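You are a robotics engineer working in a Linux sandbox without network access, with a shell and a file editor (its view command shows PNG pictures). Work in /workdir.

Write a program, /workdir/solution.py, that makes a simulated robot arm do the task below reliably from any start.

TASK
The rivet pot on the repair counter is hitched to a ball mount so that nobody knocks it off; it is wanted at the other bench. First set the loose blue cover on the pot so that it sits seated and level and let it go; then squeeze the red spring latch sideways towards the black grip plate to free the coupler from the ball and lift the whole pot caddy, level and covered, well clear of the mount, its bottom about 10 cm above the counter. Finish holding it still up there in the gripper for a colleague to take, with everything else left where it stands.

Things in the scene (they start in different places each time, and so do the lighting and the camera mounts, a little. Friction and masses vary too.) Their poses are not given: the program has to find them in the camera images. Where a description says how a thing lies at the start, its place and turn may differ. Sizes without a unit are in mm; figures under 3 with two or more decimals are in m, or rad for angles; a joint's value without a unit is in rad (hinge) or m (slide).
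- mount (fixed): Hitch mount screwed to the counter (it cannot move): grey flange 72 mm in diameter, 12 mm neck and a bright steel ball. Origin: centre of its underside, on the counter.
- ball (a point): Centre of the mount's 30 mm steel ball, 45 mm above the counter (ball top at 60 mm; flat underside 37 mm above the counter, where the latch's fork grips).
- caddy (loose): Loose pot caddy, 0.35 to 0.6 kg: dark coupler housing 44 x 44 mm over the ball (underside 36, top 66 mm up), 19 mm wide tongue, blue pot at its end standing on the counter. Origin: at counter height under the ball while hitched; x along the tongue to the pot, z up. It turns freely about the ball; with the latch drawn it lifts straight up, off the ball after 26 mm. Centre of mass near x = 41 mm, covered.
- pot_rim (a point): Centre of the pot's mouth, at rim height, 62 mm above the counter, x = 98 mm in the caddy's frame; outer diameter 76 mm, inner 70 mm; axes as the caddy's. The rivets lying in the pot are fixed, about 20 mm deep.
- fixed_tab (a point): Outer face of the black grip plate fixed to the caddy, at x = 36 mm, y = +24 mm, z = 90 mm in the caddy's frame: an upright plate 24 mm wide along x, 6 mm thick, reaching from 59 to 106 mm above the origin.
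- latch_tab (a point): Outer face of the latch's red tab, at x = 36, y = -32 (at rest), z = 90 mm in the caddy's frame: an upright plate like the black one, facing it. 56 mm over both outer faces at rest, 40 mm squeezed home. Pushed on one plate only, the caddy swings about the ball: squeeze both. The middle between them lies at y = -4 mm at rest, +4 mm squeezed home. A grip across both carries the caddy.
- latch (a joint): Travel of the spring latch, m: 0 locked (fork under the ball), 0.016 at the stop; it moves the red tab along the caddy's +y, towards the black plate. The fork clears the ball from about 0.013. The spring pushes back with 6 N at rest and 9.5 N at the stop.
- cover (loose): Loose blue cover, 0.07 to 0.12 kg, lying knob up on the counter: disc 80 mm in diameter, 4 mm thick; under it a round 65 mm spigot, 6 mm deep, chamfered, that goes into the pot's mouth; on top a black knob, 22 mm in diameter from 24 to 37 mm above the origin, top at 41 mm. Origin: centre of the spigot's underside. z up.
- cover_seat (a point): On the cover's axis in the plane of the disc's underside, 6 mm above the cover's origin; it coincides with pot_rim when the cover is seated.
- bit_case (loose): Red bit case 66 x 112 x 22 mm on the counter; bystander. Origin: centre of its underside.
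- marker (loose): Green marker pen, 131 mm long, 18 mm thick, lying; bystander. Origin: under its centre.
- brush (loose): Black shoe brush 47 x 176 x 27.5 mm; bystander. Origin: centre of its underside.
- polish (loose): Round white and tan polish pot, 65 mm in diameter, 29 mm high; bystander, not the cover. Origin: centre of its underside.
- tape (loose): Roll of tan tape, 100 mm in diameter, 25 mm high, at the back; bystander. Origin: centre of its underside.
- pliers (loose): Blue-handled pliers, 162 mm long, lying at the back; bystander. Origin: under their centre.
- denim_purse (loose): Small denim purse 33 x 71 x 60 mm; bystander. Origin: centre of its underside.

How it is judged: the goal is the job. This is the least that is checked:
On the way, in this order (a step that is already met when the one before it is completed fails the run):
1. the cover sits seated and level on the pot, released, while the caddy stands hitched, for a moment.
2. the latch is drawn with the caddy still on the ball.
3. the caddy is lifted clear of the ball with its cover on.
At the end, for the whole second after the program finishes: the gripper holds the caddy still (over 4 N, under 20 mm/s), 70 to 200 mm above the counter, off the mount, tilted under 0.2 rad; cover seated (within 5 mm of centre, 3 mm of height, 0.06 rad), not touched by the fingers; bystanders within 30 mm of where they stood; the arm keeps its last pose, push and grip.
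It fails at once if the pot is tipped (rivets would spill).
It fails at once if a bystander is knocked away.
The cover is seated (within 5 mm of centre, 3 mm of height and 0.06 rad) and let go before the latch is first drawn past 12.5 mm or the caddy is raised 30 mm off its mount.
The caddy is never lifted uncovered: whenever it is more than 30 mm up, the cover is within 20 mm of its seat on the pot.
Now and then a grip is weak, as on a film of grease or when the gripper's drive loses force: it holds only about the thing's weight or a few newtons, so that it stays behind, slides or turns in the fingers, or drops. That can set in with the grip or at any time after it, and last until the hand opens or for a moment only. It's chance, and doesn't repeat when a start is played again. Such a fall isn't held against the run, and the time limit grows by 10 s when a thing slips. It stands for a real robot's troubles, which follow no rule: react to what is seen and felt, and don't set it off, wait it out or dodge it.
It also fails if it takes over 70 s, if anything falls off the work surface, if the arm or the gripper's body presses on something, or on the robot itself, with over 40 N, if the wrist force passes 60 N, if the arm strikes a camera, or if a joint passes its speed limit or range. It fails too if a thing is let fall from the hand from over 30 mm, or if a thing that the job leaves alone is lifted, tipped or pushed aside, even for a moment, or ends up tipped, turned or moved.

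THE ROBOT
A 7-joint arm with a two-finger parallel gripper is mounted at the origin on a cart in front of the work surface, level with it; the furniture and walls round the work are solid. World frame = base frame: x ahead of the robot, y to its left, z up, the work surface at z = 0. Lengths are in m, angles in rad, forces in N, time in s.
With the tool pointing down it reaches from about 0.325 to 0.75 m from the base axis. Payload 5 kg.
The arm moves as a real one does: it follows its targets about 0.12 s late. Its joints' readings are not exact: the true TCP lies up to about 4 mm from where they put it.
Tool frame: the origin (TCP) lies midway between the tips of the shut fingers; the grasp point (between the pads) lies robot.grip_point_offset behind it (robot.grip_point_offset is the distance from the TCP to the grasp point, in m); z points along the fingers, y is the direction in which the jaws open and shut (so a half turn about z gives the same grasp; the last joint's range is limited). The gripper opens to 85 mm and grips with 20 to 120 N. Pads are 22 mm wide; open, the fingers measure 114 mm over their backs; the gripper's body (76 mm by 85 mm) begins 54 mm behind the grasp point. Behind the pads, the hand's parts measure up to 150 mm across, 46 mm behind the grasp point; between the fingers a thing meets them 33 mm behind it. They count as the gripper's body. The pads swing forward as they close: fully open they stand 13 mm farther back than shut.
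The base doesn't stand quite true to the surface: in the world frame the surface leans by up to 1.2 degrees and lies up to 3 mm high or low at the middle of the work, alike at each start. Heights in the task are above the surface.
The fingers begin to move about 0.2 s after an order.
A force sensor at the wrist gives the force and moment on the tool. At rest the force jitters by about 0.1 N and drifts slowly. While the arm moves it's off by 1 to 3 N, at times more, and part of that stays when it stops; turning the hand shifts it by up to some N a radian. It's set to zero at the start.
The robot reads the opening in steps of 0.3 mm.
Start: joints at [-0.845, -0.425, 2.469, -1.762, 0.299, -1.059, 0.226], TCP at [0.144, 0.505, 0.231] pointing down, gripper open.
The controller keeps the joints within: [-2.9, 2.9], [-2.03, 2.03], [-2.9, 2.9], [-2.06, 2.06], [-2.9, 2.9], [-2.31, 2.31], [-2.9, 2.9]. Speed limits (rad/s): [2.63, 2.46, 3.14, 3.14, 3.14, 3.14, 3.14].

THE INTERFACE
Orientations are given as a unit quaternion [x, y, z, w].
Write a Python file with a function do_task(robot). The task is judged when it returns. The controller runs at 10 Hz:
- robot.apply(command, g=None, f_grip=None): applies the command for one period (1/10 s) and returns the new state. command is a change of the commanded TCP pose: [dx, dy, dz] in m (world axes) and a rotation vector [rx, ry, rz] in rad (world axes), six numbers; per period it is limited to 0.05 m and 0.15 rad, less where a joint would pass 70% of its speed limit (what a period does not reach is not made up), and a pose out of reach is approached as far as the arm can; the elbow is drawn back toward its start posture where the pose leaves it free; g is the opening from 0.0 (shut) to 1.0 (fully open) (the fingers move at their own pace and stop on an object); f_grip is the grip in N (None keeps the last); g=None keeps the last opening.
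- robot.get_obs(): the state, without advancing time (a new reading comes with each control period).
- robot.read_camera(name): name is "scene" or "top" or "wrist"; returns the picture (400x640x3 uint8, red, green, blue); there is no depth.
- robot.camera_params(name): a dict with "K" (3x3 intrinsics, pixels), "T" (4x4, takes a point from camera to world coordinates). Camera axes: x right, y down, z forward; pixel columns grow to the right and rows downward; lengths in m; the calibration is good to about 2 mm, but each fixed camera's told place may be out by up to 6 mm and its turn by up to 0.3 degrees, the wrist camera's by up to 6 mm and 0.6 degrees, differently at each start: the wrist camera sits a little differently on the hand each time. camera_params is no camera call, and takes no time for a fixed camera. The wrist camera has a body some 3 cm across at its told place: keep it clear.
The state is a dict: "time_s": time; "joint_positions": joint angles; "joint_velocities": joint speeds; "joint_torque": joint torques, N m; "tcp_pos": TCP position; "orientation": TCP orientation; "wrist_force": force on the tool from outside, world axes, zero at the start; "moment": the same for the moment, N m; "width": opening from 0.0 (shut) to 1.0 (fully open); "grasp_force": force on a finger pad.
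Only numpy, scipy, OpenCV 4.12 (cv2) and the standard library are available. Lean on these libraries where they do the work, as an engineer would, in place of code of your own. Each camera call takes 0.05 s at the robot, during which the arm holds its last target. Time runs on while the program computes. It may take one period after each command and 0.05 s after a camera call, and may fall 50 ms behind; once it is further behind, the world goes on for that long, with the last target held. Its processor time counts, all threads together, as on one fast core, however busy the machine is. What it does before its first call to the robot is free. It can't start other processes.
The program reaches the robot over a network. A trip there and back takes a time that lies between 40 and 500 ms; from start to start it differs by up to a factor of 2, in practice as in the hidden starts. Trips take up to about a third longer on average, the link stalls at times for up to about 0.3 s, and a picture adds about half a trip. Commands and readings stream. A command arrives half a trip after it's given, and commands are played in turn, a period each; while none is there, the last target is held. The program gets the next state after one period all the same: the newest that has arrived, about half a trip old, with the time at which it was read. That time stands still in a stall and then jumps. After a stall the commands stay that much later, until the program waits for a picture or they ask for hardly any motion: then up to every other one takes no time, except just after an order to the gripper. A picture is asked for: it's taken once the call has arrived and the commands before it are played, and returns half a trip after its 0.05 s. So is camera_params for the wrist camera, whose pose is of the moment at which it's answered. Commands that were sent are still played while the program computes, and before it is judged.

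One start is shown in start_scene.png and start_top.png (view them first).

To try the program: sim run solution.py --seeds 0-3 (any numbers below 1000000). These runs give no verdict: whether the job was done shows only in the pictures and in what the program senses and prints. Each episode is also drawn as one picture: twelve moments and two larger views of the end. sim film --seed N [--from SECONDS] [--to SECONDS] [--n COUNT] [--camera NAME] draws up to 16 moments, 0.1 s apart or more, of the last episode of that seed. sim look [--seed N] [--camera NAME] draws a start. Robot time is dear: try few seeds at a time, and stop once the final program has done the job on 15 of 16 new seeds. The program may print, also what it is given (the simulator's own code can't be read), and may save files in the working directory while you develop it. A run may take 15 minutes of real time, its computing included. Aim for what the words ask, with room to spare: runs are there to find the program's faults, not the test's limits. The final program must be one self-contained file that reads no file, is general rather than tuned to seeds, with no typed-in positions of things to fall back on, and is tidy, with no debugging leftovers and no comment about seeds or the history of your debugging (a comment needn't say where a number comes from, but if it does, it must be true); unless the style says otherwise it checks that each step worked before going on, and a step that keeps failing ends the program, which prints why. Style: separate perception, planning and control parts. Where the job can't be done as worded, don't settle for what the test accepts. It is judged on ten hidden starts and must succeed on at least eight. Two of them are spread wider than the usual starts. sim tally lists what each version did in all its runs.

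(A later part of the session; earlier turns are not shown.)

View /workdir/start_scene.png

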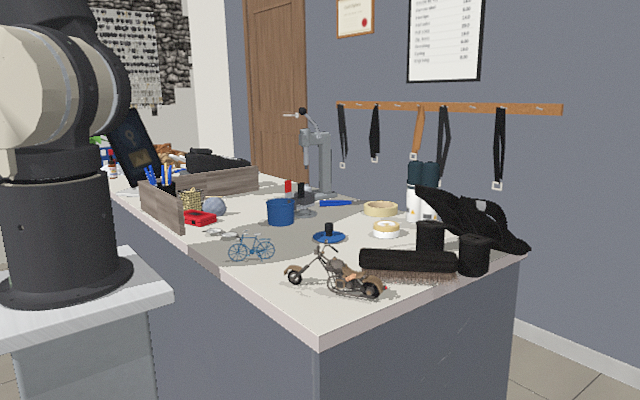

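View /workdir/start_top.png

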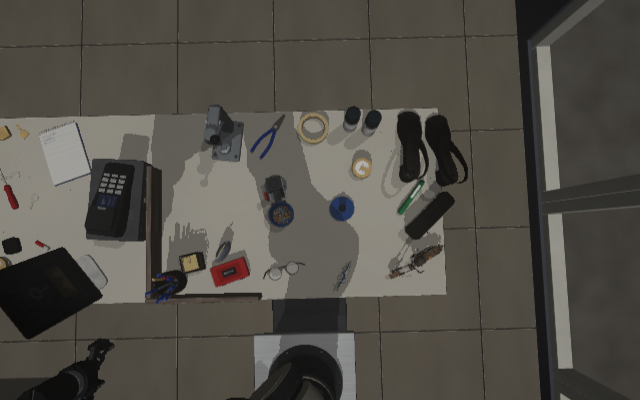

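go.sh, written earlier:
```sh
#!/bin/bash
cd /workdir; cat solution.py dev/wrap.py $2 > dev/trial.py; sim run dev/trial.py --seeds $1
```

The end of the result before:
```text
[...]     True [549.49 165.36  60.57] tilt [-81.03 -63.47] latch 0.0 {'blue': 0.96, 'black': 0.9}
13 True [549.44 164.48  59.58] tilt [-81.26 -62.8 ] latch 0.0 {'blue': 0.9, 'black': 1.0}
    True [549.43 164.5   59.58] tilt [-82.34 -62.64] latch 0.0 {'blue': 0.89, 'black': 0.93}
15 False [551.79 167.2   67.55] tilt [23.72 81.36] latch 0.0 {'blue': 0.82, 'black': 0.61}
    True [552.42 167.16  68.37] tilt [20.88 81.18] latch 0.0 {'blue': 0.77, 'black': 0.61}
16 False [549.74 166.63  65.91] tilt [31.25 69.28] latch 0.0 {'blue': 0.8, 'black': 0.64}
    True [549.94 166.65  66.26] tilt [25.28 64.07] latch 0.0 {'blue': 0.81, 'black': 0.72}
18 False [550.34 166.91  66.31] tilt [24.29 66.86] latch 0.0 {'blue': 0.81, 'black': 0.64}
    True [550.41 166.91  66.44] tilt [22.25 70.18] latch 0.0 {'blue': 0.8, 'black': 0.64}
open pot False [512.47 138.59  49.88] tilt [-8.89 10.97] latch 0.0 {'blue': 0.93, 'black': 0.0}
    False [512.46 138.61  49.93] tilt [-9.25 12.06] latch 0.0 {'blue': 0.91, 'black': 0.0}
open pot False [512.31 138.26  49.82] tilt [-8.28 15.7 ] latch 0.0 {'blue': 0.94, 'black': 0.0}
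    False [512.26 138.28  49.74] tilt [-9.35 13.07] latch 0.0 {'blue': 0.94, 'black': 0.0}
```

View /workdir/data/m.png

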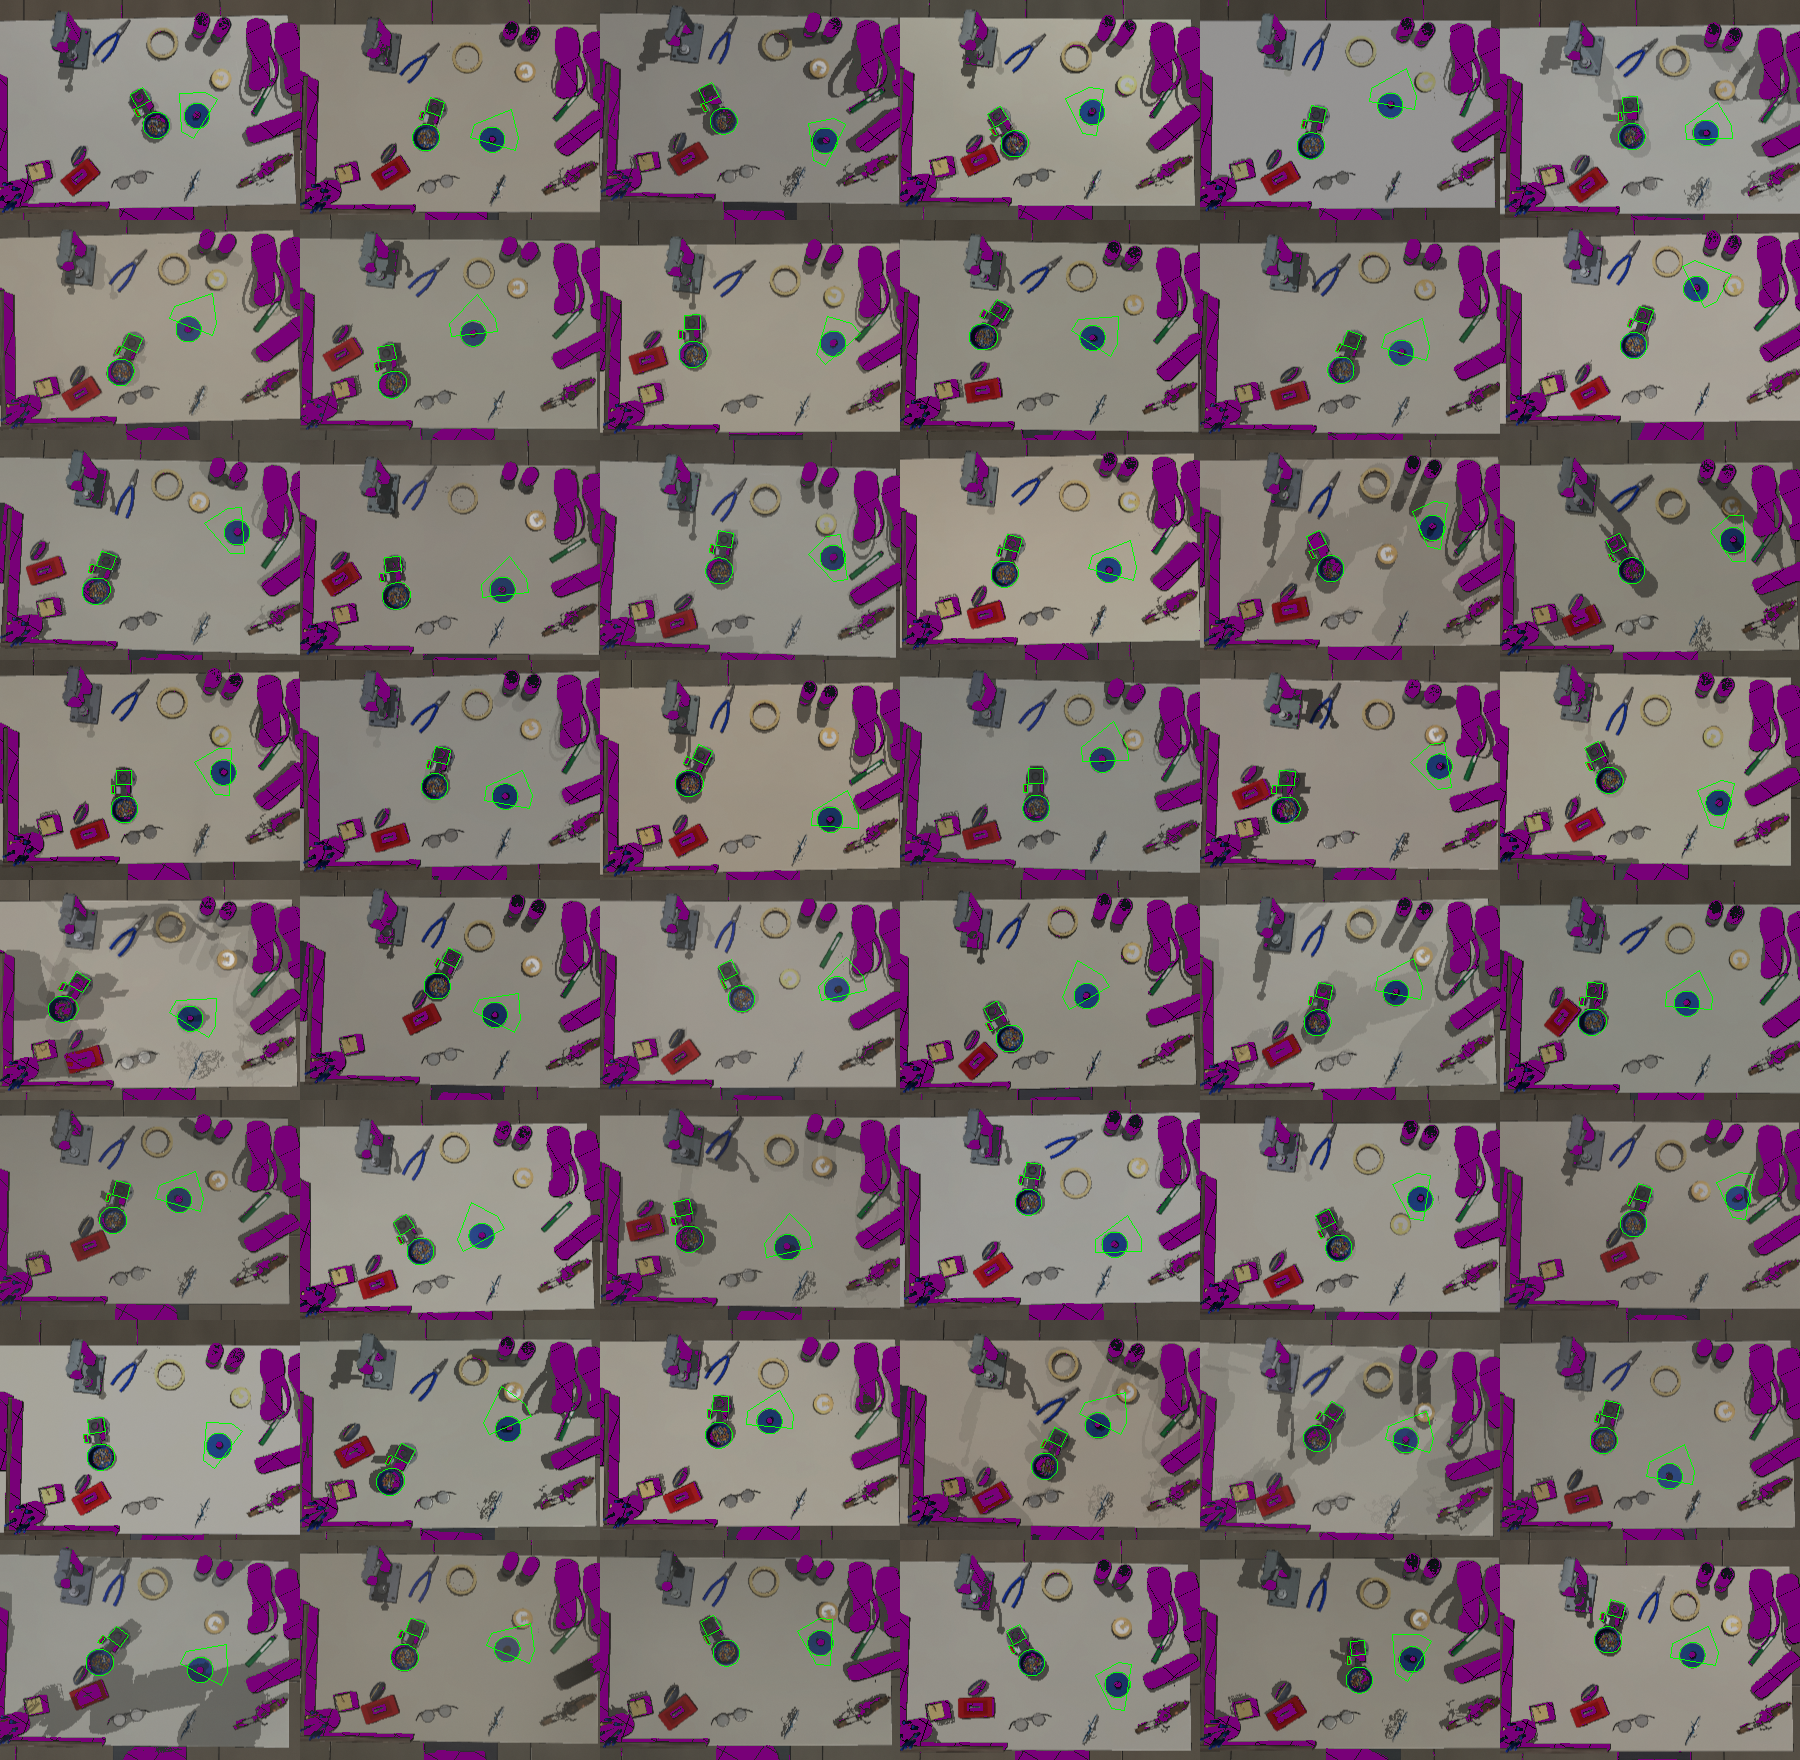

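```bash
cd /workdir; for s in 54 71 45 70; do dev/go.sh $s | cut -c1-175 & done; wait
```

```text
seed 70: ran (36.71 s, 0.34 s of it while the program computed)
  peaks (forces smoothed over 0.04 s; joint_speed as a share of its limit): {'wrist_N': 10.97, 'joint_speed': 0.47}
  printed:
      3.2 w50.0 g0 search_caddy d [-0.69 -2.84  0.77] mm [ 4.82 -3.82 25.71] mrad p [606.76  96.58   0.77] {'blue': 1.0, 'red': 0.92, 'dark': 0.89}
     10.3 w50.0 g0 knob [ 503.39 -169.03    0.15] [7.5  3.27] yaw -0.5 lean 0.01 HE d [ 5.64 -0.72 -0.13] mm [-2.99  2.52 -1.51] mrad
     13.2 w20.7 g20 measure_held_cover d [-0.36 -0.62 -0.12] mm [-7.47 -2.05 -0.01] mrad p [-0.02  0.72 19.62] {'blue': 0.82}
     17.0 w20.7 g20 measure_held_cover d [-0.01 -0.01 -0.03] mm [ 2.02  2.47 -0.  ] mrad p [-0.03  0.74 19.66] {'blue': 0.77}
     18.9 w20.7 g20 refresh_caddy d [-0.64  5.56 -2.49] mm [6.84 0.79 0.35] mrad p [604.05  91.68  -1.7 ] {'red': 0.96, 'dark': 0.7}
     18.9 w20.7 g20 refresh_caddy d [ 0.1   5.36 -1.66] mm [-0.89 -9.45  1.49] mrad p [603.57  92.27  -0.86] {'red': 0.96, 'dark': 0.94}
     21.8 w20.7 g20 lower True [0.03 0.02 0.51] [-0.42 -0.18 -0.42]
     24.1 w76.1 g0 refresh_caddy d [0.06 0.04 0.13] mm [ 1.5   4.29 -2.59] mrad p [603.5   92.27  -0.73] {'red': 1.0, 'dark': 0.84}
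     24.1 w76.1 g0 check_covered d [-0.37  0.28  0.86] mm [ 2.9   4.87 -0.  ] mrad p [524.4  148.61  57.02] {'blue': 0.93, 'black': 0.67}
     27.1 w76.1 g0 refresh_caddy d [-0.64 -0.35  0.06] mm [-3.51  9.95 -7.59] mrad p [604.23  92.19  -0.68] {'red': 0.97, 'dark': 0.77}
     31.3 w36.3 g83 measure_held_caddy d [ 0.37 -0.18 -3.35] mm [  7.89   5.7  -11.82] mrad p [37.63 -4.18 72.88] {'red': 0.73, 'dark': 0.71}
     32.6 w36.3 g83 measure_held_caddy d [ 0.36 -0.19 -3.47] mm [  8.35   6.94 -11.64] mrad p [37.64 -4.19 73.  ] {'red': 0.72, 'dark': 0.73}
     34.6 w36.3 g83 measure_held_caddy d [ 0.17 -0.22 -3.41] mm [  7.52   9.46 -12.88] mrad p [37.83 -4.22 72.93] {'red': 0.7, 'dark': 0.75}
     35.4 w36.3 g83 measure_held_caddy d [ 0.43 -0.2  -3.44] mm [  8.18   5.3  -11.63] mrad p [37.57 -4.2  72.96] {'red': 0.7, 'dark': 0.74}
    Done: the covered caddy is held above its mount.
    data/run_2266910.pkl q [-2.67 -0.85  2.27 -2.03  0.21 -1.12 -0.78] [-0.85 -0.43  2.81 -1.6   0.65 -0.61  0.98] cpu 1.951368049
seed 70 drawn, picture: /workdir/pics/film_12_70.png
1 run
seed 45: ran (36.87 s, 0.32 s of it while the program computed)
  peaks (forces smoothed over 0.04 s; joint_speed as a share of its limit): {'wrist_N': 9.23, 'joint_speed': 0.41}
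  printed:
      3.7 w50.0 g0 search_caddy d [ 1.45  0.85 -3.68] mm [ -3.32  -9.21 -11.06] mrad p [600.45 117.2   -3.68] {'blue': 1.0, 'red': 1.0, 'dark': 0.92}
     10.7 w50.0 g0 knob [ 611.59 -255.26   -3.48] [ 7.88 -7.52] yaw 1.6 lean 0.01 HE d [ 0.91 -2.29 -2.64] mm [ 0.95 -3.81 -1.22] mrad
     13.6 w20.7 g20 measure_held_cover d [-0.62 -0.17 -0.9 ] mm [ 2.08  2.91 -0.01] mrad p [-0.15 -0.63 20.4 ] {'blue': 0.87}
     17.4 w20.7 g20 measure_held_cover d [ 0.01 -0.08 -0.  ] mm [ 0.42 -0.4  -0.01] mrad p [-0.23 -0.62 20.4 ] {'blue': 0.82}
     19.2 w20.7 g20 refresh_caddy d [-3.36 -0.08  0.68] mm [-4.06 -0.89 -1.35] mrad p [603.26 119.05  -3.02] {'red': 0.96, 'dark': 0.9}
     22.0 w20.7 g20 lower True [0.02 0.05 0.34] [ 0.32 -0.33 -0.03]
     24.2 w76.1 g0 refresh_caddy d [ 0.03 -0.02  0.7 ] mm [-0.11  1.32  0.92] mrad p [603.24 119.06  -2.32] {'red': 1.0, 'dark': 0.87}
     24.2 w76.1 g0 check_covered d [-0.28 -0.06  0.43] mm [ 6.96 11.52 -0.  ] mrad p [520.98  67.23  54.97] {'blue': 0.92, 'black': 0.92}
     27.1 w76.1 g0 refresh_caddy d [ 0.68 -0.66 -0.84] mm [-2.2   3.41 -5.27] mrad p [602.3  119.26  -3.15] {'red': 0.98, 'dark': 0.87}
     31.4 w36.3 g83 measure_held_caddy d [ 0.09  0.2  -2.12] mm [10.72  2.45 -8.08] mrad p [37.91 -3.8  71.65] {'red': 0.77, 'dark': 0.76}
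     32.8 w36.3 g83 measure_held_caddy d [ 0.18  0.05 -2.46] mm [ 9.75  1.59 -7.61] mrad p [37.82 -3.95 71.98] {'red': 0.75, 'dark': 0.81}
     34.5 w36.3 g83 measure_held_caddy d [ 0.17  0.22 -2.19] mm [11.25  1.27 -7.79] mrad p [37.83 -3.78 71.72] {'red': 0.8, 'dark': 0.8}
     35.5 w36.3 g83 measure_held_caddy d [ 0.17  0.18 -2.22] mm [10.81  1.74 -7.79] mrad p [37.83 -3.82 71.74] {'red': 0.8, 'dark': 0.79}
    Done: the covered caddy is held above its mount.
    data/run_2266993.pkl q [-2.89 -1.08  2.36 -1.84  0.3  -1.14 -1.95] [-0.85 -0.43  2.7  -1.22  0.77 -0.73  0.23] cpu 1.842155961
seed 45 drawn, picture: /workdir/pics/film_13_45.png
1 run
seed 54: ran (36.82 s, 0.24 s of it while the program computed)
  peaks (forces smoothed over 0.04 s; joint_speed as a share of its limit): {'wrist_N': 6.58, 'joint_speed': 0.37}
  printed:
      3.5 w50.0 g0 search_caddy d [ 2.15 -0.57 -5.8 ] mm [ -2.91  -1.58 -31.05] mrad p [631.44  86.52  -5.8 ] {'blue': 1.0, 'red': 0.96, 'dark': 0.98}
     10.5 w50.0 g0 knob [ 575.27 -271.36   -4.21] [ 6.68 -0.32] yaw 0.2 lean 0.01 HE d [ 3.72  0.02 -2.24] mm [-6.86  0.81 -0.08] mrad
     13.5 w20.7 g20 measure_held_cover d [-0.36 -0.28 -0.44] mm [ -1.92 -11.35  -0.  ] mrad p [-0.4   0.2  19.94] {'blue': 0.79}
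     17.0 w20.7 g20 measure_held_cover d [-0.03  0.02 -0.05] mm [-4.45  0.79 -0.  ] mrad p [-0.43  0.18 19.99] {'blue': 0.74}
     18.8 w20.7 g20 refresh_caddy d [-0.53  0.79  1.49] mm [18.68 30.9   7.64] mrad p [632.28  86.07  -4.31] {'red': 0.19, 'dark': 0.45}
     18.8 w20.7 g20 refresh_caddy d [1.76 4.12 1.15] mm [-6.34 -6.67 -1.15] mrad p [631.79  82.05  -4.66] {'red': 0.98, 'dark': 0.95}
     21.8 w20.7 g20 lower True [0.02 0.05 0.53] [ 0.25 -0.22 -0.2 ]
     24.3 w76.1 g0 refresh_caddy d [-0.42 -0.08 -0.25] mm [ 2.76  8.03 -2.73] mrad p [632.12  82.32  -4.91] {'red': 0.97, 'dark': 0.96}
     24.3 w76.1 g0 check_covered d [-0.5   0.55  2.33] mm [ 2.3   1.52 -0.  ] mrad p [545.86  36.91  53.45] {'blue': 0.93, 'black': 1.0}
     27.1 w76.1 g0 refresh_caddy d [ 0.68 -0.82 -0.07] mm [-6.01 -0.42 -4.12] mrad p [631.15  82.74  -4.98] {'red': 0.98, 'dark': 0.9}
     31.5 w36.3 g83 measure_held_caddy d [-0.64  0.08 -2.76] mm [  7.9   12.97 -10.31] mrad p [38.64 -3.92 72.28] {'red': 0.76, 'dark': 0.76}
     32.8 w36.3 g83 measure_held_caddy d [-0.37  0.2  -2.53] mm [  8.49   9.31 -11.12] mrad p [38.37 -3.8  72.05] {'red': 0.76, 'dark': 0.8}
     34.7 w36.3 g83 measure_held_caddy d [-0.48  0.07 -2.8 ] mm [ 8.07 11.29 -9.  ] mrad p [38.48 -3.93 72.32] {'red': 0.75, 'dark': 0.75}
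     35.5 w36.3 g83 measure_held_caddy d [-0.7   0.38 -2.03] mm [  9.37  12.28 -11.93] mrad p [38.7  -3.62 71.56] {'red': 0.77, 'dark': 0.82}
    Done: the covered caddy is held above its mount.
    data/run_2267002.pkl q [-2.89 -1.14  2.31 -1.76  0.26 -1.14 -1.81] [-0.85 -0.43  2.79 -1.35  0.83 -0.77  0.23] cpu 1.784945754
seed 54 drawn, picture: /workdir/pics/film_15_54.png
1 run
seed 71: ran (41.97 s, 0.18 s of it while the program computed)
  peaks (forces smoothed over 0.04 s; joint_speed as a share of its limit): {'wrist_N': 13.04, 'joint_speed': 0.43}
  printed:
      3.2 w50.0 g0 search_caddy d [ 3.1  -0.64 -2.03] mm [10.   -4.3  34.89] mrad p [617.32 124.16  -2.03] {'blue': 1.0, 'red': 1.0, 'dark': 0.98}
     10.3 w50.0 g0 knob [ 558.22 -165.86   -2.11] [5.42 5.62] yaw -0.4 lean 0.01 HE d [ 1.44 -1.67 -1.49] mm [ 0.63 -5.81 -2.33] mrad
     13.3 w20.1 g10 measure_held_cover d [ -0.24   0.13 -16.4 ] mm [-4.27  1.98  0.  ] mrad p [-0.27 -0.03 35.9 ] {'blue': 0.83}
    Taking the cover again: the knob slides in the fingers.
     14.6 w21.0 g9 lower True [-0.7  -0.17 -0.18] [ 0.2   1.38 -0.07]
     16.5 w50.0 g0 knob [ 558.07 -165.55   -2.1 ] [1.56 9.72] yaw -0.4 lean 0.01 HE d [ 1.44 -1.67 -1.49] mm [ 0.63 -5.81 -2.33] mrad
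     19.4 w20.7 g20 measure_held_cover d [-0.12  0.17 -0.56] mm [-4.56  0.29 -0.  ] mrad p [-0.18 -0.11 20.06] {'blue': 0.82}
     22.9 w20.7 g20 measure_held_cover d [-0.   -0.04  0.03] mm [-5.31  1.4  -0.  ] mrad p [-0.16 -0.08 20.03] {'blue': 0.85}
     24.8 w20.7 g20 refresh_caddy d [-1.88 -0.58 -0.27] mm [-5.86 -5.21 -2.26] mrad p [619.28 124.02  -2.32] {'red': 0.98, 'dark': 0.95}
     27.6 w20.7 g20 lower True [0.04 0.07 0.55] [-0.51  0.42 -0.06]
     29.7 w76.1 g0 refresh_caddy d [ 0.   -0.31  0.02] mm [3.34 5.02 2.72] mrad p [619.39 124.31  -2.29] {'red': 0.95, 'dark': 0.96}
     29.7 w76.1 g0 check_covered d [-0.62  0.18  1.17] mm [ 0.83 12.14  0.  ] mrad p [528.87 159.46  55.33] {'blue': 0.91, 'black': 0.88}
     32.5 w76.1 g0 refresh_caddy d [ 0.6  -0.52 -0.68] mm [-6.53 -1.93 -4.05] mrad p [619.02 125.01  -2.98] {'red': 0.98, 'dark': 0.87}
     36.6 w36.3 g83 measure_held_caddy d [-1.1   0.56 -1.73] mm [ 11.53  15.17 -10.17] mrad p [39.1  -3.44 71.25] {'red': 0.78, 'dark': 0.77}
     38.0 w36.3 g83 measure_held_caddy d [-0.88  0.32 -2.24] mm [ 9.85 13.35 -8.72] mrad p [38.88 -3.68 71.76] {'red': 0.75, 'dark': 0.79}
     39.8 w36.3 g83 measure_held_caddy d [-1.55  0.73 -1.44] mm [ 12.82  20.68 -12.19] mrad p [39.55 -3.27 70.97] {'red': 0.78, 'dark': 0.79}
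     40.6 w36.3 g83 measure_held_caddy d [-1.3   0.69 -1.58] mm [ 12.66  17.93 -10.67] mrad p [39.3  -3.31 71.1 ] {'red': 0.78, 'dark': 0.79}
    Done: the covered caddy is held above its mount.
    data/run_2267151.pkl q [-2.71 -0.92  2.31 -1.97  0.23 -1.12 -0.93] [-0.85 -0.43  2.81 -1.53  0.58 -0.68  0.76] cpu 1.756738789
seed 71 drawn, picture: /workdir/pics/film_14_71.png
1 run
```

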